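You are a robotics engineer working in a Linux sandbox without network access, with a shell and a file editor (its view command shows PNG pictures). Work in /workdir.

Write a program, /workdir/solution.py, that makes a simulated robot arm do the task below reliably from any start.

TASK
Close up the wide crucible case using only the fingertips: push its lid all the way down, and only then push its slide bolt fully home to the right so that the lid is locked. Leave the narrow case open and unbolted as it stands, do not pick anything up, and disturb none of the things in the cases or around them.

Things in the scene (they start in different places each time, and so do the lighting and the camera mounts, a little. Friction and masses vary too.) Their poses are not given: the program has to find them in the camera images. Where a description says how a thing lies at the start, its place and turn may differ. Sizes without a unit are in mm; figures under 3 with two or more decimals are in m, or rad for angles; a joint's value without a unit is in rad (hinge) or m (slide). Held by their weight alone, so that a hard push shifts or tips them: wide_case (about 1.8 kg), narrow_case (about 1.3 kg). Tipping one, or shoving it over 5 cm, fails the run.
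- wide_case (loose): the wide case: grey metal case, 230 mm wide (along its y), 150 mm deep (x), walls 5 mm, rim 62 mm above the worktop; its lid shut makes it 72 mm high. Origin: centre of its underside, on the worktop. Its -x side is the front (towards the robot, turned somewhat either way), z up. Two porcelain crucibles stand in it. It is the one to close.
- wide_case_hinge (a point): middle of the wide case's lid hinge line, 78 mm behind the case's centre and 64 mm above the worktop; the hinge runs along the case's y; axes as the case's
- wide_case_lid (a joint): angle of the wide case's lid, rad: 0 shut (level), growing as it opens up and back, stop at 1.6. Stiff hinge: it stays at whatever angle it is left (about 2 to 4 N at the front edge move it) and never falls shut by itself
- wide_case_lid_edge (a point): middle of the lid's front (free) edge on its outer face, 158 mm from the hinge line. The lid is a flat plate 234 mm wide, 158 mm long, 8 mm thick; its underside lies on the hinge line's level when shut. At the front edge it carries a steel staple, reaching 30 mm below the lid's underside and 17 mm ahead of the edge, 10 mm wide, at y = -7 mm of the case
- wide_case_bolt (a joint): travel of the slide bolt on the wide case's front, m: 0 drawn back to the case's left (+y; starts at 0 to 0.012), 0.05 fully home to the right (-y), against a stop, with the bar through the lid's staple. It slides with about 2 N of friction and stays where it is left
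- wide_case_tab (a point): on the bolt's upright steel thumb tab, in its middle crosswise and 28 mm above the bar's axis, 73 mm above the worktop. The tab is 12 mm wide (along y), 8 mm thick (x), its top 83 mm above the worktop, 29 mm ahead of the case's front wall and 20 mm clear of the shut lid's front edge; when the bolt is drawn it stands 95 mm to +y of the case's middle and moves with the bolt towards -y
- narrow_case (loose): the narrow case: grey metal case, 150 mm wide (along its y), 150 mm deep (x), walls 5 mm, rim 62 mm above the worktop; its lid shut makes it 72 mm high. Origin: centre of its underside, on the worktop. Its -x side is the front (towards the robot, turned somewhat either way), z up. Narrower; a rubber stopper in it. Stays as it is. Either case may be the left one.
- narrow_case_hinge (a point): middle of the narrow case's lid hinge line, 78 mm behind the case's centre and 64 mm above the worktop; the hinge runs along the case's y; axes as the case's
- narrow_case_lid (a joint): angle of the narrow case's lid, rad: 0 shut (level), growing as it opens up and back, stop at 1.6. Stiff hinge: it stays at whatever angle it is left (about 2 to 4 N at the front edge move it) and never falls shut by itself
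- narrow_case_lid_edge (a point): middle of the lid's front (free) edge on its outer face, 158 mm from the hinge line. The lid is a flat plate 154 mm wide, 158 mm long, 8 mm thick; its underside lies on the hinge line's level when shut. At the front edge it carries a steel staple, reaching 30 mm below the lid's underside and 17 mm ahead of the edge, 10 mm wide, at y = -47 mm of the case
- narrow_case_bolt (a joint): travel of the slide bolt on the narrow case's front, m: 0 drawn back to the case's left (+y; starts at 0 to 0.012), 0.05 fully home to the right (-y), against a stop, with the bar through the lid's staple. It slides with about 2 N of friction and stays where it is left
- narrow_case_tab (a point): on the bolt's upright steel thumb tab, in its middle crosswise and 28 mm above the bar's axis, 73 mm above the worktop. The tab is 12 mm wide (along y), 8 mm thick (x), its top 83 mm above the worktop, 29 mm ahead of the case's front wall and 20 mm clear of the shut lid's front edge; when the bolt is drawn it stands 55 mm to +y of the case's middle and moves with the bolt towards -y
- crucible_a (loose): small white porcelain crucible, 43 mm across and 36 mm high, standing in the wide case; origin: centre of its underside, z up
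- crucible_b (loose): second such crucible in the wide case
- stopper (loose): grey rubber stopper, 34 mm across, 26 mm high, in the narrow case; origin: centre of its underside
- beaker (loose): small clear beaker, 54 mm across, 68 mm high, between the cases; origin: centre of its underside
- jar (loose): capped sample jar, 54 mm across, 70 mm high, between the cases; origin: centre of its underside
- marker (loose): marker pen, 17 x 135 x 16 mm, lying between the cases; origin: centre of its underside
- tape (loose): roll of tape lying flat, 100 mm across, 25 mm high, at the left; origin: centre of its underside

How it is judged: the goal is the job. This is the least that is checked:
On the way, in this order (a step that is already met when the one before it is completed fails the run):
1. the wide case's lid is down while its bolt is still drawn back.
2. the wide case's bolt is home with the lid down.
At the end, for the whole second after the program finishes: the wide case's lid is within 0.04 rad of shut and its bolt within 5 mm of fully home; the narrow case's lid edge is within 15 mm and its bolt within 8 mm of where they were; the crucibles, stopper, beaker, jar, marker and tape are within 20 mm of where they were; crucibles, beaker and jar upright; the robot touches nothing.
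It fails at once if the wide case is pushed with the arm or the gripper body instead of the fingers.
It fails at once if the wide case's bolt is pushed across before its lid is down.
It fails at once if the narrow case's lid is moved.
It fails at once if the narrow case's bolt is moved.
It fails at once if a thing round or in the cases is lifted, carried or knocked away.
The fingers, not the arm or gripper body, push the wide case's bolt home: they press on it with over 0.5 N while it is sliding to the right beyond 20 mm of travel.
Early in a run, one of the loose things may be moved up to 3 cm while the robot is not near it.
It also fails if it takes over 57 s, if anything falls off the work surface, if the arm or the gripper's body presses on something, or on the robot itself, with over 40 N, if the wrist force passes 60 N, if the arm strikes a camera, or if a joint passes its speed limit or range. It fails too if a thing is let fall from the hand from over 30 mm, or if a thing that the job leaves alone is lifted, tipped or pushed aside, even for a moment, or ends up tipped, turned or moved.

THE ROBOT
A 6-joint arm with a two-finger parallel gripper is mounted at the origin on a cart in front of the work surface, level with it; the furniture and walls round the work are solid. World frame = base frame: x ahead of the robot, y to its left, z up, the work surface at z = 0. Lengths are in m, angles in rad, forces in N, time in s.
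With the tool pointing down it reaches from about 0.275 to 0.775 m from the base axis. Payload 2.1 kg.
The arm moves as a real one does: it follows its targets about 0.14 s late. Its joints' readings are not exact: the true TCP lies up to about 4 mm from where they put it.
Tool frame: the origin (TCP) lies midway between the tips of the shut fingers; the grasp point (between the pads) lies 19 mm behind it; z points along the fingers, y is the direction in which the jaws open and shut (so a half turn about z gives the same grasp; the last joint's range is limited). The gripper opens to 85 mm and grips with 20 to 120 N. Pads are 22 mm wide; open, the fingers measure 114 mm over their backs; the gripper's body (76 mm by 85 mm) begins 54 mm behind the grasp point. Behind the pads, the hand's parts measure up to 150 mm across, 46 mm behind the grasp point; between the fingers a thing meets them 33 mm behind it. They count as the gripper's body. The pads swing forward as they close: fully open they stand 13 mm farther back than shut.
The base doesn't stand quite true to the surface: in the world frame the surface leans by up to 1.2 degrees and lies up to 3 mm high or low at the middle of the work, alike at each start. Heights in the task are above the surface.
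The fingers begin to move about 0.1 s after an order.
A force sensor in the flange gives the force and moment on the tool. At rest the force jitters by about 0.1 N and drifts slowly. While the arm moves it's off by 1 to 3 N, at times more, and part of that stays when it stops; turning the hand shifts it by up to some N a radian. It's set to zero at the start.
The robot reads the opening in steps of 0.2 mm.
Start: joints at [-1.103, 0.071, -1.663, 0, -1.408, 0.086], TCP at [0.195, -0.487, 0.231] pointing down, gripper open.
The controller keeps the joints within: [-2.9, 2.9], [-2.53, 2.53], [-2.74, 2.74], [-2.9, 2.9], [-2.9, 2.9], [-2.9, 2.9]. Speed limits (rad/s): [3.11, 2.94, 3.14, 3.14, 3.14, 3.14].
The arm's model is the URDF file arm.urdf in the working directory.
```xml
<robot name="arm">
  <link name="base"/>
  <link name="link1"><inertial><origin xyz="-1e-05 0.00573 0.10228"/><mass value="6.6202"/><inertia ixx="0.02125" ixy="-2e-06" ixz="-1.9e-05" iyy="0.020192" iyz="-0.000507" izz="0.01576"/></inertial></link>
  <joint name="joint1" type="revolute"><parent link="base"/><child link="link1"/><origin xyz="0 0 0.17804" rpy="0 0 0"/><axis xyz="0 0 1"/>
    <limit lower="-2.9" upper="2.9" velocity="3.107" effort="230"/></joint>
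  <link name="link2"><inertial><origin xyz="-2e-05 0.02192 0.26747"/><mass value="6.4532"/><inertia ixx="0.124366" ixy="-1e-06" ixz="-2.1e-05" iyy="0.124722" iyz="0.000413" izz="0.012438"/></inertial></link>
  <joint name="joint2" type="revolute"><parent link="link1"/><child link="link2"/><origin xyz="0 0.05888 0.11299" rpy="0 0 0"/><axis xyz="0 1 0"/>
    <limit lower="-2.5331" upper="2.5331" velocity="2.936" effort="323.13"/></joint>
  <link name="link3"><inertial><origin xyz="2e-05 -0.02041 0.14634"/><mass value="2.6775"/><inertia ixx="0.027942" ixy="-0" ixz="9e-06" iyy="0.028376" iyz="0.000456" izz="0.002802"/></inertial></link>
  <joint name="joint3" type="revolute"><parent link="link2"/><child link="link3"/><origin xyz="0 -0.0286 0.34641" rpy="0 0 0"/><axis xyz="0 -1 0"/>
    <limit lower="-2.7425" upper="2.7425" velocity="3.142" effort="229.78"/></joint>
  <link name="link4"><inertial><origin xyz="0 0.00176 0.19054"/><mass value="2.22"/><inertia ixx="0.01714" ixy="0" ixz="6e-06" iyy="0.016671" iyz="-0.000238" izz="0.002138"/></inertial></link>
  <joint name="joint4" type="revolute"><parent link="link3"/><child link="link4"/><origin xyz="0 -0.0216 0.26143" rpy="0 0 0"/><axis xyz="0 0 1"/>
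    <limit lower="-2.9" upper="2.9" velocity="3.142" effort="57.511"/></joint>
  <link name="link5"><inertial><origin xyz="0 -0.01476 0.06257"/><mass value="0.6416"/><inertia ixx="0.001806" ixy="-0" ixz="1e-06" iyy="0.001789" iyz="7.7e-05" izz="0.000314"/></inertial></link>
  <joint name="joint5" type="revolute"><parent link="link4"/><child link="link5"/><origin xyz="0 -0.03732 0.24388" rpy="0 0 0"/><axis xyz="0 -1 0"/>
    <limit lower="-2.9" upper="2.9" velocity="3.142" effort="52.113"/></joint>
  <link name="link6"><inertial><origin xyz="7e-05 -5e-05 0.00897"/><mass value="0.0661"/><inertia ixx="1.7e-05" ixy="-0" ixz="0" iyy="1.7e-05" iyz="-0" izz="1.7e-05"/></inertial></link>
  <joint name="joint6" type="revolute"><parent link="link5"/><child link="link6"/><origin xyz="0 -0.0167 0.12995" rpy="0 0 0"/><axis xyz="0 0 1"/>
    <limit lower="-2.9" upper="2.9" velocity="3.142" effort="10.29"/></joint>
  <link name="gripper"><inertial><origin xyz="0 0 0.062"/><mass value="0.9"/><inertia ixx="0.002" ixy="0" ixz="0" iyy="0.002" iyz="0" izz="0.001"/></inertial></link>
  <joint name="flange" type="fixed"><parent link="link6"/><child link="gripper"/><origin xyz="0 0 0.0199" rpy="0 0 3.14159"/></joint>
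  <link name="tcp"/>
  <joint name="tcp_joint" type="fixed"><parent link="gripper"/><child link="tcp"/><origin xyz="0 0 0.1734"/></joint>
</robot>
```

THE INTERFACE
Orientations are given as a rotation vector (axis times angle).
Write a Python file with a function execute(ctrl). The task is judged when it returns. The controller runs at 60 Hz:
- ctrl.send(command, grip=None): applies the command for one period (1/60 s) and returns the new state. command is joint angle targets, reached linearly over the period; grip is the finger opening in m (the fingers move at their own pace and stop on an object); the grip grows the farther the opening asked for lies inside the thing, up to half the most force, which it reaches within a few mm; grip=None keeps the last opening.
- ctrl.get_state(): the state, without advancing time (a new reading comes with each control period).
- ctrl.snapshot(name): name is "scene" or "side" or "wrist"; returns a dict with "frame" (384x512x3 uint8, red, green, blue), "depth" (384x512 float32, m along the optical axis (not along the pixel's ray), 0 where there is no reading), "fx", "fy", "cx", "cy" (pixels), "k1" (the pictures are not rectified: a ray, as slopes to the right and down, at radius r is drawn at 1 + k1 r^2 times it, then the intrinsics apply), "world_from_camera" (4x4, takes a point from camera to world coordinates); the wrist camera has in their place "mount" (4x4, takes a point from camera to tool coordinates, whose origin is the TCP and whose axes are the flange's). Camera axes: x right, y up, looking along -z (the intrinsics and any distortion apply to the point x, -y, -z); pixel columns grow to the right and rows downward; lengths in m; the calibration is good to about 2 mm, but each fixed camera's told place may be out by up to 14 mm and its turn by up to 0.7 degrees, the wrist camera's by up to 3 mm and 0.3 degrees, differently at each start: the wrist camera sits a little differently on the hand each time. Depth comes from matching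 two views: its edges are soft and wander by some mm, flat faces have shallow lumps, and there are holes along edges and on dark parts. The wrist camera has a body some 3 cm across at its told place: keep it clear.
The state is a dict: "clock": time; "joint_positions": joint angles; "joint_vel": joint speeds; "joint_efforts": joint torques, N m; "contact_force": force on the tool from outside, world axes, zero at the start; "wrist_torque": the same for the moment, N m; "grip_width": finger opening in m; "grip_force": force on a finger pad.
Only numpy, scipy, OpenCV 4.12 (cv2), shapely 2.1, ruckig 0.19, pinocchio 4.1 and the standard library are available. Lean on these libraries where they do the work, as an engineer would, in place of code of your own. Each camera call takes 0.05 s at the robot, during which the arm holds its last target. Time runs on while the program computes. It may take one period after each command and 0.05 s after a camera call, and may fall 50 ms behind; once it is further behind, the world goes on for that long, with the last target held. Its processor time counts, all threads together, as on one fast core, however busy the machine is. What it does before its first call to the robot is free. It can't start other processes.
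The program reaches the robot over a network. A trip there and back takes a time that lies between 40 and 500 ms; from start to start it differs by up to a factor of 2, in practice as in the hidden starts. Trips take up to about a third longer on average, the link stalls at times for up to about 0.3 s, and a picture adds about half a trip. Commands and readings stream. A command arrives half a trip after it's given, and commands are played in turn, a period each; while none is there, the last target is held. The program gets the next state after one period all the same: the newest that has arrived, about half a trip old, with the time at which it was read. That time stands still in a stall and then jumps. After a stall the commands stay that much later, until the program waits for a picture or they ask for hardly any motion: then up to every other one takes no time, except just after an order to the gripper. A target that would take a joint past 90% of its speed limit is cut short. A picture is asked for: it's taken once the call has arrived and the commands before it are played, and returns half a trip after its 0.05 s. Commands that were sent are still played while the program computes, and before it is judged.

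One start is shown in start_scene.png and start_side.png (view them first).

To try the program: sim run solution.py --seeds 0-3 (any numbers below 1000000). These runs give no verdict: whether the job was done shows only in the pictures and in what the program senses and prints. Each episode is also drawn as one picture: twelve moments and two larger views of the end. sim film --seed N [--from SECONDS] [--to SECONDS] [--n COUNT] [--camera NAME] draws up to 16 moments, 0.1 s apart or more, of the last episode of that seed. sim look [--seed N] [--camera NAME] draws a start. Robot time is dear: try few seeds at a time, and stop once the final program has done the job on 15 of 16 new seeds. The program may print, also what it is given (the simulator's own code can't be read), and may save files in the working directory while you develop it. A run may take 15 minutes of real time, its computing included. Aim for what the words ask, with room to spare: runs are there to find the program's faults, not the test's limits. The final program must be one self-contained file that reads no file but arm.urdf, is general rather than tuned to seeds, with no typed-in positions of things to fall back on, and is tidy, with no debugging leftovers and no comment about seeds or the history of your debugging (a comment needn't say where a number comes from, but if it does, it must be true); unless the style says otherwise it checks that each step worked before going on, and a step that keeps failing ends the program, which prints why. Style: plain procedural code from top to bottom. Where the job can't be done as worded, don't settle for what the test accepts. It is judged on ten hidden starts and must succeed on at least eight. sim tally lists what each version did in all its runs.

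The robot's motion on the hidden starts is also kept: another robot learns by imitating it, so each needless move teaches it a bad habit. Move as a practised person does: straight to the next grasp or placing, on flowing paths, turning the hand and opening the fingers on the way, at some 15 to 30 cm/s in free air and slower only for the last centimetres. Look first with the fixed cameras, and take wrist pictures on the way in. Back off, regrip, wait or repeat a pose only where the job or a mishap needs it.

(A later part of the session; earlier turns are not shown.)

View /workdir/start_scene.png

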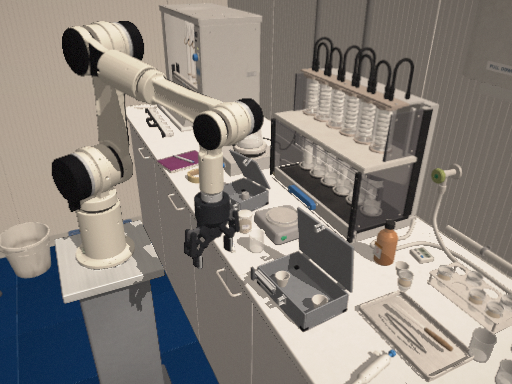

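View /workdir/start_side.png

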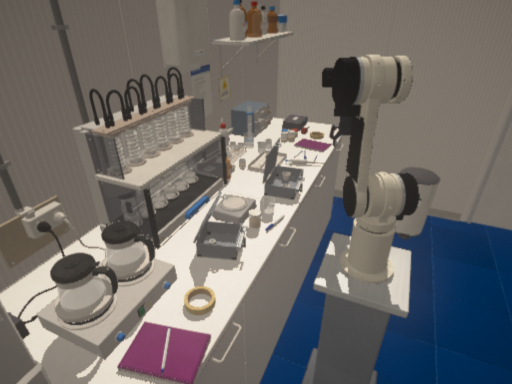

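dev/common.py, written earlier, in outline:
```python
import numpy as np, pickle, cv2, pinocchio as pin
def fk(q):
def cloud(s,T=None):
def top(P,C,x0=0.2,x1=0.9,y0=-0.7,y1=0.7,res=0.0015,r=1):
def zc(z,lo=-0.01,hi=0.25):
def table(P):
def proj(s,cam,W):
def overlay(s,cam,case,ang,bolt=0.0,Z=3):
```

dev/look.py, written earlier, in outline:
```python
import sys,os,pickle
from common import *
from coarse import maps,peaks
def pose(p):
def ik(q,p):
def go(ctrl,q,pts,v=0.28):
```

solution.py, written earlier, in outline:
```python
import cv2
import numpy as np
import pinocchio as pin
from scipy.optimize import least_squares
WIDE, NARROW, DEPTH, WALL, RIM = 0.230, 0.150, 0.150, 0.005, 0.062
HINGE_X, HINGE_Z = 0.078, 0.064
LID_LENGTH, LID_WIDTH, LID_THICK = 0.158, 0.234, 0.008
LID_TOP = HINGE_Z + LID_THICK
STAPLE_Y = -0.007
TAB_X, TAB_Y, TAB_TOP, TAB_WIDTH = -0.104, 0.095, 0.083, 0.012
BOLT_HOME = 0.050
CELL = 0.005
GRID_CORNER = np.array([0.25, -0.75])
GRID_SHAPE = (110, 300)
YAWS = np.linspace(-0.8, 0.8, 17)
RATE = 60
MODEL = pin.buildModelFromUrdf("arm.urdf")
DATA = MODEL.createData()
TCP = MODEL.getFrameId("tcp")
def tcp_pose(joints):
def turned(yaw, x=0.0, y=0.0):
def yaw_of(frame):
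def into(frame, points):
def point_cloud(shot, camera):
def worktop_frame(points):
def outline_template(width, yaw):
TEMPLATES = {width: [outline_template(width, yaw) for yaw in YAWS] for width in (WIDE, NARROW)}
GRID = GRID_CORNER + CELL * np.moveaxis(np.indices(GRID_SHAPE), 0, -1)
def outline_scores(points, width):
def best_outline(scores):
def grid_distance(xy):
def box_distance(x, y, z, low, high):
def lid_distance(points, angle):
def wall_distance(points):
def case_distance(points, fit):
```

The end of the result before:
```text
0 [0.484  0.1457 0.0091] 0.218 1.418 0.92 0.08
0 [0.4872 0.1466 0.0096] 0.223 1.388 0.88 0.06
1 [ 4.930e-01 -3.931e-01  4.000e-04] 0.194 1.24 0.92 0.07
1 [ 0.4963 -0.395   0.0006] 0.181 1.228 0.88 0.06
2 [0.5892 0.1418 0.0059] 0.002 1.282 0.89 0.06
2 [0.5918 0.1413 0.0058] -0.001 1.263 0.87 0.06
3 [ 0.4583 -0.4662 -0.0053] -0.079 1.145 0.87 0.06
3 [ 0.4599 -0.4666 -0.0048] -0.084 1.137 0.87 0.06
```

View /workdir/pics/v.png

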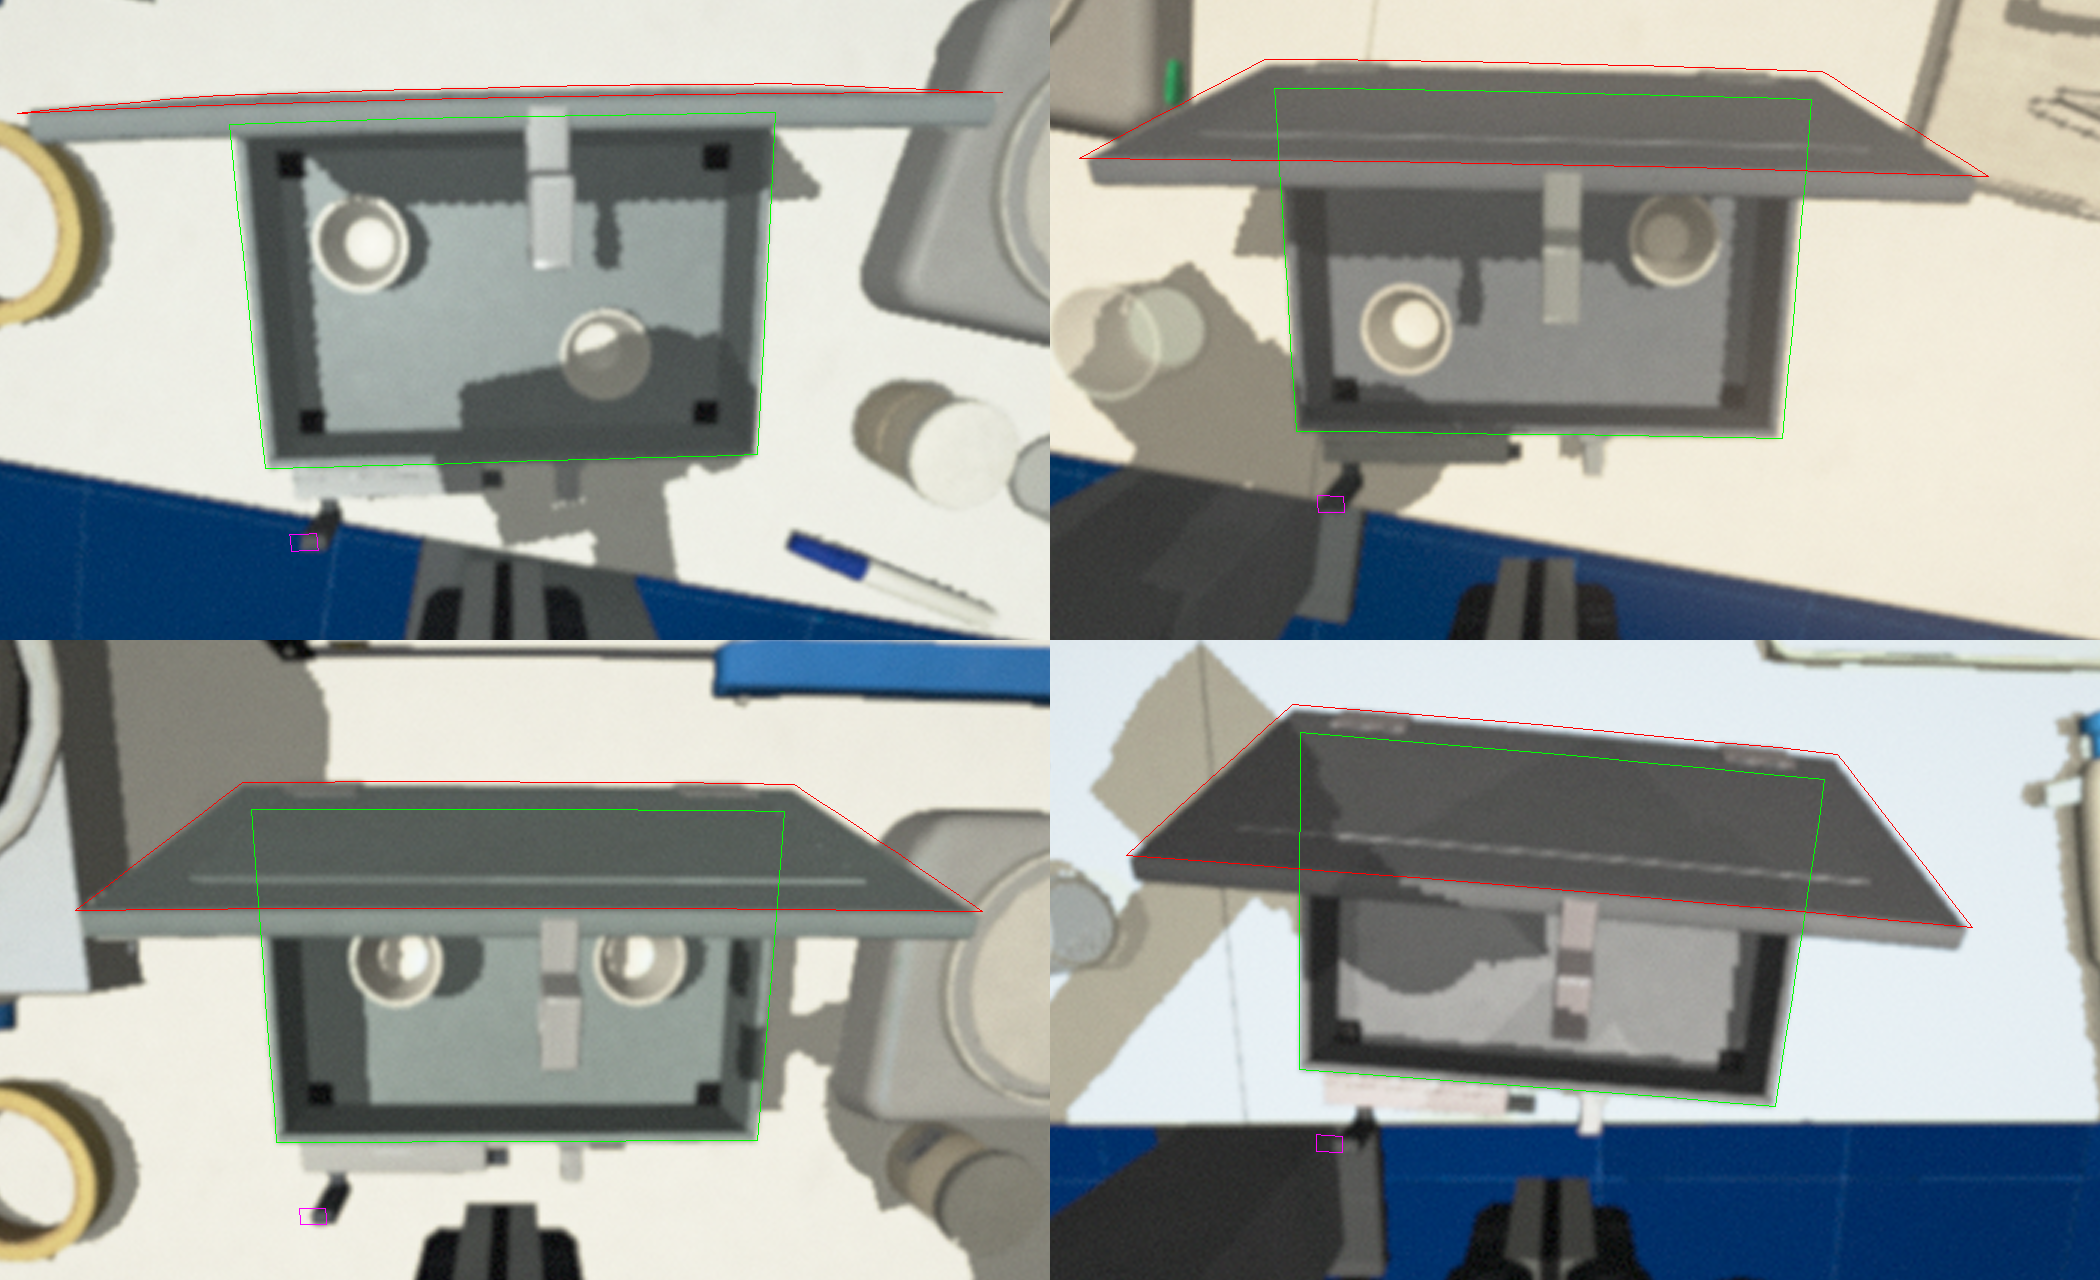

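```bash
cd /workdir; cat > dev/t1.py <<'E'
import sys,os,pickle
sys.path.insert(0,'/workdir/dev');sys.path.insert(0,'/workdir')
from common import *
import solution as S
from look import ik
LOG=[]
def go(ctrl,q,pts,stop=None,tag=''):
    T=fk(q);p=np.r_[T[:3,3],np.arctan2(T[1,0],T[0,0])];L=[p]
    t=[0]
    for w,v in pts:
        t.append(t[-1]+max(np.linalg.norm(w[:3]-p[:3])/v,abs(w[3]-p[3])/1.2,1e-4));L.append(w);p=w
    L=np.array(L);tt=np.arange(-23,t[-1]*60+24)/60;h=np.hanning(26)[1:-1];h/=h.sum()
    L=np.stack([np.convolve(np.interp(tt,t,L[:,i]),h,'valid') for i in range(4)],1)
    for p in L:
        q=ik(q,p);s=ctrl.send(q,0.0);LOG.append((q,s,tag))
        if stop and stop(s): print(tag,'stop',s['clock']);break
    return q
def hold(ctrl,q,n,tag='hold'):
    for _ in range(n): LOG.append((q,ctrl.send(q),tag))
def execute(ctrl):
    d={n:ctrl.snapshot(n) for n in('scene','side')};best=[]
    for n in('scene','side'):
        P=S.point_cloud(d[n],d[n]['world_from_camera']);P=P[(P[:,0]>.3)&(P[:,0]<.8)&(abs(P[:,1])<.75)]
        best.append(S.best_outline(S.outline_scores(S.into(S.worktop_frame(P),P),S.WIDE)))
    case=S.turned(*max(best,key=lambda b:b[0])[1]);d['w']=[]
    W=lambda u,v,z:np.r_[(case@[u,v,z,1])[:3],S.yaw_of(case)]
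    def shot(q):
        hold(ctrl,q,10);s=ctrl.snapshot('wrist');st=ctrl.get_state();d['w'].append((s,st,q))
        return S.point_cloud(s,fk(st['joint_positions'])@s['mount'])
    q=ctrl.get_state()['joint_positions']
    q=go(ctrl,q,[(np.array([0.26,-0.44,0.30,-1.0]),.28),(W(-0.04,0.02,0.29),.28)],tag='look')
    case,a,e=S.fit_open_case(shot(q),case);print(case[:3,3],a,e);d['case']=case;d['a']=a
    r=0.14;A=lambda t:W(.078-r*np.cos(t)+.008*np.sin(t)+.011,.02,.064+r*np.sin(t)+.008*np.cos(t))
    via=A(a+.09);via[2]=W(0,0,.064+.175*np.sin(a)+.035)[2]
    pts=[(via,.2),(A(a+.09),.15),(A(a-.05),.06)]+[(A(t),.12) for t in np.linspace(a-.1,0.1,20)]+[(A(.04),.03),(A(-.09),.006)]
    z0=A(.07)[2]
    q=go(ctrl,q,pts,lambda s:s['contact_force'][2]>10 and fk(s['joint_positions'])[2,3]<z0,'lid')
    hold(ctrl,q,20)
    q=go(ctrl,q,[(W(-.055,.025,.105),.15),(W(-.104,.122,.105),.2)],tag='tohover')
    shot(q)
    f=ctrl.get_state()['contact_force'];ax=case[:3,1]
    q=go(ctrl,q,[(W(-.104,.122,.066),.1),(W(-.104,.066,.066),.04),(W(-.104,.052,.066),.006)],lambda s:(s['contact_force']-f)@ax>7,'bolt')
    hold(ctrl,q,20)
    q=go(ctrl,q,[(W(-.104,.068,.070),.05),(W(-.104,.075,.11),.15)],tag='up')
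    shot(q)
    d['log']=LOG
    i=0
    while os.path.exists(f'data/t{i}.pkl'): i+=1
    pickle.dump(d,open(f'data/t{i}.pkl','wb'))
E
sim run dev/t1.py --seeds 0
cd dev; cat > v6.py <<'E'
from common import *
import sys
d=pickle.load(open(f'/workdir/data/t{sys.argv[1]}.pkl','rb'));c=d['case'];I=np.linalg.inv(c)
np.set_printoptions(suppress=True,linewidth=200,precision=1)
for i,(q,s,tag) in enumerate(d['log']):
    if tag!='look' and i%4==0: print(i,tag,'%.2f'%s['clock'],(I@fk(q))[:3,3]*1000,(I@fk(s['joint_positions']))[:3,3]*1000,s['contact_force']@c[:3,:3],s['grip_width'])
R=[]
for s,st,q in d['w'][1:]:
    cam=fk(st['joint_positions'])@s['mount'];P,m=cloud(s,I@cam);z=zc(P[...,2],-0.005,0.1);z[~m]=0
    R.append(np.hstack([overlay(s,cam,c,0,Z=2),cv2.resize(z,None,fx=2,fy=2,interpolation=0)]))
cv2.imwrite('/workdir/pics/v.png',np.vstack(R))
E
python v6.py 0
```

View /workdir/pics/v.png

```text
seed 0: ran (18.32 s, 0.07 s of it while the program computed)
  peaks (forces smoothed over 0.04 s; joint_speed as a share of its limit): {'wrist_N': 30.49, 'joint_speed': 0.24}
  printed:
    [0.48712297 0.14759027 0.00940036] 1.3881262734002928 0.8710097719869707
    lid stop 8.8333
seed 0 drawn, picture: /workdir/pics/film_13_0.png
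1 run
184 hold 3.47 [-40.8  26.4 280.2] [-46.5  18.3 281.4] [-12.3  -2.4  -0. ] 0.0
188 hold 3.52 [-40.8  26.4 280.2] [-43.8  23.1 280.7] [-11.8  -3.   -0.5] 0.0
192 lid 3.86 [-40.8  26.4 280.2] [-41.   25.9 281. ] [-12.8  -3.9  -0. ] 0.0
196 lid 3.92 [-40.4  26.4 280.2] [-40.9  25.9 280.8] [-12.7  -3.7  -0.4] 0.0
200 lid 3.99 [-38.   26.3 280. ] [-40.9  25.9 280.6] [-12.7  -3.4   0. ] 0.0
204 lid 4.06 [-31.8  26.  279.5] [-40.8  25.9 280.4] [-12.8  -3.5   0.1] 0.0
208 lid 4.13 [-21.8  25.7 278.7] [-40.1  26.1 280.5] [-13.1  -4.5   0.1] 0.0
212 lid 4.20 [ -9.2  25.2 277.6] [-37.7  26.5 280.7] [-13.3  -3.8   0.4] 0.0
216 lid 4.26 [  4.   24.7 276.6] [-33.1  26.6 280.7] [-13.   -4.2   0.4] 0.0
220 lid 4.33 [ 17.3  24.2 275.5] [-25.9  26.4 280.1] [-14.1  -3.4  -0. ] 0.0
224 lid 4.40 [ 30.6  23.8 274.4] [-14.7  26.  279.1] [-13.9  -3.2   0.1] 0.0
228 lid 4.47 [ 43.9  23.3 273.3] [ -2.6  25.5 277.9] [-13.   -3.   -0.5] 0.0
232 lid 4.53 [ 57.1  22.8 272.2] [  8.6  25.  276.6] [-12.5  -3.   -0.1] 0.0
236 lid 4.60 [ 69.   22.3 270.2] [ 23.3  24.4 274.9] [-12.2  -3.4   0. ] 0.0
240 lid 4.66 [ 77.8  21.9 266.2] [ 34.4  23.9 273.7] [-12.7  -4.2  -0.1] 0.0
244 lid 4.70 [ 82.6  21.5 259.4] [ 42.3  23.7 272.9] [-13.4  -4.2   0.4] 0.0
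248 lid 4.78 [ 84.1  21.3 250.4] [ 56.6  23.2 271.5] [-13.3  -4.3   0.6] 0.0
252 lid 4.86 [ 84.2  21.  240.5] [ 70.   22.5 267.8] [-12.3  -4.3   0.4] 0.0
256 lid 4.92 [ 84.1  20.7 230.6] [ 77.8  22.  262.1] [-11.8  -3.5   0.9] 0.0
260 lid 5.00 [ 84.   20.5 220.8] [ 82.2  21.5 253.7] [-12.   -4.1   0.5] 0.0
264 lid 5.07 [ 83.2  20.2 212.5] [ 83.7  21.3 245.7] [-12.4  -4.3  -0.2] 0.0
268 lid 5.12 [ 81.4  20.1 206.9] [ 84.   21.1 238.2] [-13.6  -3.7  -0.1] 0.0
272 lid 5.20 [ 78.4  20.  204.1] [ 83.9  20.9 228.1] [-12.7  -4.3  -0.3] 0.0
276 lid 5.27 [ 74.6  20.  203.2] [ 83.3  20.5 219.3] [-12.1  -4.5   0.2] 0.0
280 lid 5.32 [ 70.5  20.  202.7] [ 82.3  20.2 213.5] [-12.3  -3.9  -0.9] 0.0
284 lid 5.40 [ 65.8  20.  202. ] [ 79.5  19.6 206.3] [-12.5  -3.5  -1.1] 0.0
288 lid 5.44 [ 59.9  20.  200.9] [ 77.6  19.5 204.3] [-12.6  -3.9   0.1] 0.0
292 lid 5.53 [ 53.   20.  199.2] [ 72.8  19.6 202.9] [-12.1  -4.    0.1] 0.0
296 lid 5.59 [ 45.6  20.  197. ] [ 69.6  19.7 202.7] [-10.4  -4.1  -1. ] 0.0
300 lid 5.67 [ 38.1  20.  194.3] [ 63.9  19.8 201.9] [-9.2 -4.8 -0.3] 0.0
304 lid 5.73 [ 30.7  20.  191.2] [ 57.7  19.8 200.6] [-9.9 -4.9  1.8] 0.0
308 lid 5.80 [ 23.6  20.  187.6] [ 50.8  19.9 198.9] [-10.3  -4.6   1. ] 0.0
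312 lid 5.87 [ 16.6  20.  183.7] [ 43.5  19.9 196.8] [-10.4  -5.2   1.2] 0.0
316 lid 5.92 [  9.9  20.  179.4] [ 38.   19.9 194.8] [-10.4  -5.2   1.4] 0.0
320 lid 5.99 [  3.5  20.  174.7] [ 29.8  19.9 191.5] [-10.4  -4.    1.9] -0.0
324 lid 6.07 [ -2.7  20.  169.6] [ 21.9  19.9 187.5] [-11.5  -3.8   3. ] -0.0
328 lid 6.13 [ -8.6  20.  164.2] [ 15.   20.  183.5] [-12.4  -4.2   2.6] -0.0
332 lid 6.19 [-14.1  20.  158.5] [  9.2  20.  179.7] [-12.2  -4.4   2.7] -0.0
336 lid 6.27 [-19.4  20.  152.5] [  2.   20.  174.3] [-12.9  -4.    2.5] -0.0
340 lid 6.33 [-24.2  20.  146.1] [ -3.3  20.  169.8] [-12.9  -3.9   3.2] -0.0
344 lid 6.40 [-28.7  20.  139.5] [ -9.9  20.  163.6] [-12.6  -3.7   2.1] -0.0
348 lid 6.46 [-32.9  20.  132.7] [-14.7  20.  158.5] [-12.8  -3.8   2.1] -0.0
352 lid 6.53 [-36.6  20.  125.6] [-20.5  20.  151.6] [-13.5  -4.2   2.5] -0.0
356 lid 6.58 [-39.9  20.  118.4] [-23.5  20.  147.6] [-13.2  -3.8   2.3] -0.0
360 lid 6.66 [-42.8  20.  110.9] [-29.1  20.  139.3] [-12.1  -3.7   2.4] -0.0
364 lid 6.72 [-45.2  20.  103.4] [-33.1  20.  132.3] [-12.6  -4.    2.6] -0.0
368 lid 6.80 [-47.2  20.   96.1] [-37.2  20.  123.9] [-13.5  -3.8   2. ] -0.0
372 lid 6.86 [-48.6  20.   89.9] [-40.1  20.  117.3] [-13.2  -3.9   2.4] -0.0
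376 lid 6.92 [-49.5  20.   85.5] [-42.5  20.  110.9] [-14.1  -3.7   2.4] -0.0
380 lid 7.00 [-49.9  20.   82.6] [-45.4  20.  101.8] [-13.6  -3.7   1.9] -0.0
384 lid 7.05 [-50.2  20.   80.5] [-46.9  20.   96.5] [-13.5  -4.2   2. ] -0.0
388 lid 7.12 [-50.4  20.   78.9] [-48.5  19.9  89.8] [-13.2  -3.5   1.8] -0.0
392 lid 7.20 [-50.5  20.   77.8] [-49.5  19.9  85.1] [-12.7  -3.4   1. ] -0.0
396 lid 7.25 [-50.6  20.   77. ] [-49.8  19.9  82.9] [-13.1  -3.9   0.6] -0.0
400 lid 7.33 [-50.6  20.   76.6] [-50.2  19.9  80.6] [-13.2  -4.1   1.3] -0.0
404 lid 7.38 [-50.6  20.   76.2] [-50.3  19.9  79.2] [-13.3  -4.2   1.5] -0.0
408 lid 7.47 [-50.6  20.   75.8] [-50.4  19.9  77.8] [-13.3  -4.2   1.2] -0.0
412 lid 7.53 [-50.6  20.   75.4] [-50.5  19.9  77.2] [-13.1  -3.9   1.4] -0.0
416 lid 7.60 [-50.7  20.   75. ] [-50.5  19.9  76.7] [-13.1  -3.9   1.3] -0.0
420 lid 7.66 [-50.7  20.   74.6] [-50.5  19.9  76.3] [-13.   -3.8   1.3] -0.0
424 lid 7.73 [-50.7  20.   74.2] [-50.5  19.9  75.8] [-13.2  -3.7   1.4] -0.0
428 lid 7.79 [-50.7  20.   73.8] [-50.6  19.9  75.4] [-13.1  -3.7   1.2] -0.0
432 lid 7.85 [-50.7  20.   73.4] [-50.6  19.9  75. ] [-13.2  -4.    1.4] -0.0
436 lid 7.93 [-50.7  20.   73. ] [-50.6  19.9  74.5] [-13.   -3.7   1.4] -0.0
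440 lid 8.00 [-50.7  20.   72.6] [-50.6  20.   74.1] [-13.4  -4.1   1.5] -0.0
444 lid 8.05 [-50.7  20.   72.2] [-50.6  20.   73.8] [-13.2  -3.8   1.3] -0.0
448 lid 8.13 [-50.8  20.   71.8] [-50.7  20.   73.3] [-13.2  -4.2   1.2] -0.0
452 lid 8.19 [-50.8  20.   71.4] [-50.7  20.   72.9] [-13.2  -4.    1.6] -0.0
456 lid 8.27 [-50.8  20.   71. ] [-50.7  20.   72.5] [-13.5  -4.    1.6] -0.0
460 lid 8.33 [-50.8  20.   70.6] [-50.7  20.   72. ] [-13.6  -4.7   1.7] -0.0
464 lid 8.40 [-50.8  20.   70.2] [-50.8  20.   71.6] [-13.7  -4.3   1.7] -0.0
468 lid 8.47 [-50.8  20.   69.8] [-50.8  20.   71.2] [-13.7  -4.2   1.7] -0.0
472 lid 8.52 [-50.8  20.   69.4] [-50.8  20.   70.9] [-13.7  -4.2   1.4] -0.0
476 lid 8.52 [-50.8  20.   69. ] [-50.8  20.   70.9] [-13.7  -4.2   1.4] -0.0
480 lid 8.67 [-50.9  20.   68.6] [-50.8  20.   70. ] [-13.8  -4.4   1.4] -0.0
484 lid 8.73 [-50.9  20.   68.2] [-50.8  20.   69.9] [-14.3  -4.    6. ] -0.0
488 lid 8.78 [-50.9  20.   67.8] [-50.8  20.   69.8] [-15.3  -4.1   7.6] -0.0
492 hold 8.87 [-50.9  20.   67.6] [-50.8  20.   69.7] [-17.3  -4.2  12.5] -0.0
496 hold 8.93 [-50.9  20.   67.6] [-50.8  20.   69.7] [-18.7  -4.3  17.2] -0.0
500 hold 9.00 [-50.9  20.   67.6] [-50.8  20.   69.6] [-20.5  -4.5  22.3] 0.0
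504 hold 9.05 [-50.9  20.   67.6] [-50.8  20.   69.6] [-21.7  -4.8  25.7] 0.0
508 hold 9.12 [-50.9  20.   67.6] [-50.8  20.   69.5] [-22.7  -4.9  28.4] 0.0
512 tohover 9.19 [-50.9  20.   67.6] [-50.8  20.   69.5] [-23.3  -4.9  29. ] 0.0
516 tohover 9.26 [-50.9  20.   67.9] [-50.8  20.   69.5] [-23.5  -4.9  29. ] 0.0
520 tohover 9.33 [-51.1  20.3  69.7] [-50.8  20.   69.5] [-23.4  -4.8  29. ] 0.0
524 tohover 9.39 [-51.6  20.9  74.2] [-50.8  20.   69.5] [-23.5  -4.7  29. ] 0.0
528 tohover 9.45 [-52.4  21.9  81.7] [-50.8  20.   69.5] [-23.4  -5.   28.9] 0.0
532 tohover 9.52 [-53.7  23.7  90.5] [-50.8  20.1  69.7] [-18.8  -7.2  17.6] 0.0
536 tohover 9.58 [-55.9  27.4  98.1] [-50.9  20.4  70.6] [-12.3  -3.8   0.2] -0.0
540 tohover 9.67 [-59.6  34.3 102.7] [-52.6  20.8  73.6] [-12.8  -4.4  -0.3] 0.0
544 tohover 9.72 [-64.7  44.1 104.6] [-53.7  21.4  78.1] [-12.7  -4.1  -1.4] 0.0
548 tohover 9.80 [-70.5  55.7 105. ] [-54.4  23.4  87. ] [-12.2  -4.   -0.1] 0.0
552 tohover 9.87 [-76.5  67.6 105. ] [-55.6  27.1  95. ] [-12.6  -4.5  -0.1] 0.0
556 tohover 9.93 [-82.5  79.5 105. ] [-57.5  32.6 100.6] [-12.1  -4.4   0. ] 0.0
560 tohover 10.00 [-88.5  91.4 105. ] [-62.1  42.6 104.4] [-12.1  -3.7  -0.1] 0.0
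564 tohover 10.07 [-94.3 102.8 105. ] [-67.8  53.3 105.5] [-12.1  -3.9  -0.4] 0.0
568 tohover 10.13 [-99.2 112.4 105. ] [-73.8  64.8 105.8] [-11.9  -4.1  -1.1] 0.0
572 tohover 10.20 [-102.3  118.7  105. ] [-79.9  76.7 106. ] [-12.8  -3.5  -0.6] 0.0
576 tohover 10.27 [-103.7  121.4  105. ] [-85.9  88.6 106. ] [-13.2  -4.   -0.5] 0.0
580 tohover 10.31 [-104.  122.  105.] [-89.5  95.8 106. ] [-12.9  -4.5   0. ] 0.0
584 hold 10.39 [-104.  122.  105.] [-96.1 108.7 106.1] [-12.6  -3.2  -0.6] 0.0
588 hold 10.47 [-104.  122.  105.] [-100.3  116.8  106.1] [-12.2  -3.    0.1] 0.0
592 hold 10.53 [-104.  122.  105.] [-102.2  120.3  105.9] [-13.   -3.7   0.3] 0.0
596 bolt 10.79 [-104.  122.  105.] [-103.7  121.7  105.3] [-12.6  -4.1   0.2] 0.0
600 bolt 10.85 [-104.   122.   104.4] [-103.7  121.7  105.3] [-12.4  -3.9   0.3] 0.0
604 bolt 10.93 [-104.   122.   102.3] [-103.7  121.7  105.2] [-12.3  -4.1   0.2] 0.0
608 bolt 11.00 [-104.   122.    98.2] [-103.8  121.7  105.2] [-12.1  -3.9   0.1] 0.0
612 bolt 11.05 [-104.   122.    92.4] [-104.   121.6  104.9] [-12.3  -4.    0.4] 0.0
616 bolt 11.10 [-104.   122.    85.8] [-103.9  121.7  104.2] [-12.7  -4.4   0.4] 0.0
620 bolt 11.19 [-104.   122.    79.2] [-103.7  122.   100.7] [-13.   -3.4   0.4] 0.0
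624 bolt 11.27 [-104.   121.7   73.3] [-103.7  122.    95.2] [-13.   -3.6   0.9] 0.0
628 bolt 11.33 [-104.   120.7   69. ] [-103.9  122.    89.1] [-13.2  -3.7   0.3] 0.0
632 bolt 11.37 [-104.   119.    66.8] [-104.1  121.9   85.8] [-13.   -4.    0.6] 0.0
636 bolt 11.47 [-104.   116.6   66.1] [-104.4  121.6   76.3] [-12.9  -3.9  -0.7] 0.0
640 bolt 11.53 [-104.   113.9   66. ] [-104.7  121.2   71.8] [-12.8  -3.6  -0.2] 0.0
644 bolt 11.59 [-104.   111.3   66. ] [-104.8  120.    68.3] [-12.7  -3.2   0.3] 0.0
648 bolt 11.66 [-104.   108.6   66. ] [-104.7  118.1   66.6] [-12.6  -3.7   0.7] 0.0
652 bolt 11.73 [-104.   105.9   66. ] [-104.5  115.3   65.8] [-12.2  -4.    0.2] 0.0
656 bolt 11.80 [-104.   103.3   66. ] [-104.3  112.7   65.8] [-12.4  -3.3   0.2] 0.0
660 bolt 11.87 [-104.   100.6   66. ] [-104.1  110.    65.9] [-13.2  -3.5  -0.1] 0.0
664 bolt 11.93 [-104.    97.9   66. ] [-104.   107.4   66.1] [-13.1  -1.5  -1. ] -0.0
668 bolt 11.98 [-104.    95.3   66. ] [-104.   105.5   66.1] [-13.2  -1.5  -0.8] -0.0
672 bolt 12.04 [-104.    92.6   66. ] [-104.   103.2   66. ] [-13.6  -1.3  -0.8] -0.0
676 bolt 12.13 [-104.    89.9   66. ] [-104.    99.5   66. ] [-13.7  -1.3  -0.5] -0.0
680 bolt 12.18 [-104.    87.3   66. ] [-104.    97.5   66. ] [-13.6  -1.1  -0.1] -0.0
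684 bolt 12.27 [-104.    84.6   66. ] [-104.    94.1   66. ] [-14.4  -1.    0.2] -0.0
688 bolt 12.33 [-104.    81.9   66. ] [-104.    91.5   66.1] [-13.8  -0.9   1.1] -0.0
692 bolt 12.38 [-104.    79.3   66. ] [-104.    89.5   66. ] [-14.4  -1.    0.8] -0.0
696 bolt 12.47 [-104.    76.6   66. ] [-104.    86.1   66.1] [-14.2  -0.7   1.3] -0.0
700 bolt 12.53 [-104.    73.9   66. ] [-104.    83.4   66. ] [-14.1  -0.5   1.5] -0.0
704 bolt 12.59 [-104.    71.3   66. ] [-104.    81.1   66. ] [-14.5  -0.8   1.5] -0.0
708 bolt 12.66 [-104.    68.9   66. ] [-104.    78.4   66. ] [-14.   -1.4   1.9] -0.0
712 bolt 12.73 [-104.   67.   66.] [-104.    75.4   66. ] [-14.6  -1.2   1.7] -0.0
716 bolt 12.78 [-104.    65.8   66. ] [-104.    73.5   66. ] [-14.3  -1.    1.9] -0.0
720 bolt 12.87 [-104.    65.2   66. ] [-104.    70.3   66. ] [-14.4  -1.5   1.7] -0.0
724 bolt 12.93 [-104.    64.8   66. ] [-104.    68.2   66. ] [-14.2  -1.5   1.6] -0.0
728 bolt 13.00 [-104.    64.4   66. ] [-104.    66.7   66. ] [-13.8  -1.7   1.5] -0.0
732 bolt 13.05 [-104.   64.   66.] [-104.   66.   66.] [-14.   -1.6   1.7] -0.0
736 bolt 13.12 [-104.    63.6   66. ] [-104.    65.3   66. ] [-14.   -1.3   1.7] -0.0
740 bolt 13.20 [-104.    63.2   66. ] [-104.    64.8   66. ] [-13.7  -1.3   1.9] -0.0
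744 bolt 13.25 [-104.    62.8   66. ] [-104.    64.5   66. ] [-13.9  -1.4   1.8] -0.0
748 bolt 13.32 [-104.    62.4   66. ] [-104.   64.   66.] [-14.1  -1.7   1.8] -0.0
752 bolt 13.37 [-104.   62.   66.] [-104.    63.8   66. ] [-14.   -1.3   1.9] -0.0
756 bolt 13.46 [-104.    61.6   66. ] [-104.    63.2   66. ] [-14.5   0.7   1.9] -0.0
760 bolt 13.53 [-104.    61.2   66. ] [-104.    62.8   66. ] [-14.4   0.1   1.9] -0.0
764 bolt 13.57 [-104.    60.8   66. ] [-104.    62.5   66. ] [-14.4  -0.3   1.9] -0.0
768 bolt 13.65 [-104.    60.4   66. ] [-104.    62.1   66. ] [-14.5  -0.    1.9] -0.0
772 bolt 13.73 [-104.   60.   66.] [-104.    61.5   66. ] [-14.2  -0.1   2.2] -0.0
776 bolt 13.79 [-104.    59.6   66. ] [-104.    61.2   66. ] [-14.5  -0.2   2.2] -0.0
780 bolt 13.87 [-104.    59.2   66. ] [-104.    60.7   66. ] [-14.6   0.1   2.5] -0.0
784 bolt 13.93 [-104.    58.8   66. ] [-104.    60.3   66. ] [-14.5   0.2   2.5] -0.0
788 bolt 14.00 [-104.    58.4   66. ] [-104.    59.9   66. ] [-14.4   0.3   2.6] -0.0
792 bolt 14.07 [-104.   58.   66.] [-104.    59.5   66. ] [-14.5   0.3   2.4] -0.0
796 bolt 14.12 [-104.    57.6   66. ] [-104.    59.2   66. ] [-14.5   0.2   2.4] -0.0
800 bolt 14.20 [-104.    57.2   66. ] [-104.    58.7   66. ] [-14.3   0.1   2.5] -0.0
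804 bolt 14.27 [-104.    56.8   66. ] [-104.    58.3   66. ] [-14.9  -0.1   2.6] -0.0
808 bolt 14.33 [-104.    56.4   66. ] [-104.    57.9   66. ] [-14.5   0.    2.6] -0.0
812 bolt 14.40 [-104.   56.   66.] [-104.    57.5   66. ] [-14.3  -0.3   2.4] -0.0
816 bolt 14.47 [-104.    55.6   66. ] [-104.    57.1   66. ] [-14.4  -0.2   2.7] -0.0
820 bolt 14.53 [-104.    55.2   66. ] [-104.    56.7   66. ] [-14.2  -0.1   2.8] -0.0
824 bolt 14.58 [-104.    54.8   66. ] [-104.    56.4   66. ] [-14.3   0.    2.1] -0.0
828 bolt 14.67 [-104.    54.4   66. ] [-104.    55.9   66. ] [-14.3  -0.2   2.5] -0.0
832 bolt 14.72 [-104.   54.   66.] [-104.    55.6   66. ] [-14.4  -0.2   2.4] -0.0
836 bolt 14.79 [-104.    53.6   66. ] [-104.    55.1   66. ] [-14.3  -0.1   2.3] -0.0
840 bolt 14.87 [-104.    53.2   66. ] [-104.    54.7   66. ] [-14.4  -0.    2.2] -0.0
844 bolt 14.93 [-104.    52.8   66. ] [-104.    54.3   66. ] [-14.1  -0.3   2.2] -0.0
848 bolt 15.00 [-104.    52.4   66. ] [-104.    53.9   66. ] [-14.4  -0.1   2.2] -0.0
852 bolt 15.06 [-104.    52.2   66. ] [-104.    53.5   66. ] [-14.3   0.2   2.4] -0.0
856 bolt 15.12 [-104.   52.   66.] [-104.    53.1   66. ] [-14.6   0.1   2.6] -0.0
860 bolt 15.20 [-104.   52.   66.] [-104.    52.7   66. ] [-14.6  -0.3   2.6] -0.0
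864 bolt 15.26 [-104.   52.   66.] [-104.    52.4   66. ] [-14.5  -0.2   2.5] -0.0
868 hold 15.32 [-104.   52.   66.] [-104.    52.2   66. ] [-14.3  -0.4   2.5] -0.0
872 hold 15.39 [-104.   52.   66.] [-104.    52.1   66. ] [-14.4  -0.3   2.4] -0.0
876 hold 15.44 [-104.   52.   66.] [-104.   52.   66.] [-14.5  -0.2   2.4] -0.0
880 hold 15.52 [-104.   52.   66.] [-104.   52.   66.] [-14.6  -0.4   2.5] -0.0
884 hold 15.58 [-104.   52.   66.] [-104.   52.   66.] [-14.3  -0.2   2.4] -0.0
888 up 15.66 [-104.   52.   66.] [-104.   52.   66.] [-14.3  -0.2   2.2] -0.0
892 up 15.73 [-104.    52.3   66.1] [-104.   52.   66.] [-14.4  -0.2   2.4] -0.0
896 up 15.80 [-104.    53.3   66.3] [-104.   52.   66.] [-14.4  -0.2   2.4] -0.0
900 up 15.84 [-104.    55.3   66.8] [-104.   52.   66.] [-14.4  -0.1   2.2] -0.0
904 up 15.90 [-104.    58.1   67.5] [-104.   52.   66.] [-14.3  -0.3   2.3] -0.0
908 up 15.99 [-104.    61.3   68.4] [-104.1   52.3   66. ] [-12.9  -3.2   0.6] -0.0
912 up 16.06 [-104.    64.4   70.1] [-104.4   53.3   66.2] [-12.4  -4.1  -0.2] 0.0
916 up 16.12 [-104.    67.1   73.8] [-104.2   55.6   67. ] [-12.5  -4.   -0.3] 0.0
920 up 16.19 [-104.    69.4   80.3] [-104.    58.7   68.1] [-12.1  -4.3  -0.3] 0.0
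924 up 16.26 [-104.    71.3   89. ] [-104.    61.8   69.4] [-12.5  -4.1  -0.2] 0.0
928 up 16.33 [-104.    72.9   97.9] [-104.5   65.    72. ] [-12.7  -3.9  -0.5] 0.0
932 up 16.38 [-104.    74.1  104.8] [-104.8   66.9   75.3] [-13.1  -4.1  -1. ] 0.0
936 up 16.40 [-104.    74.7  108.6] [-104.8   67.5   76.8] [-13.5  -4.2  -0.7] 0.0
940 up 16.52 [-104.    75.   109.8] [-104.1   71.3   90.9] [-12.9  -3.2   0.4] 0.0
944 up 16.59 [-104.   75.  110.] [-103.    73.2   98.9] [-12.9  -3.7   0. ] 0.0
948 hold 16.66 [-104.   75.  110.] [-103.3   73.8  103.3] [-12.8  -3.7   0.1] 0.0
952 hold 16.73 [-104.   75.  110.] [-103.6   74.3  106.5] [-12.5  -3.3  -0.3] 0.0
```

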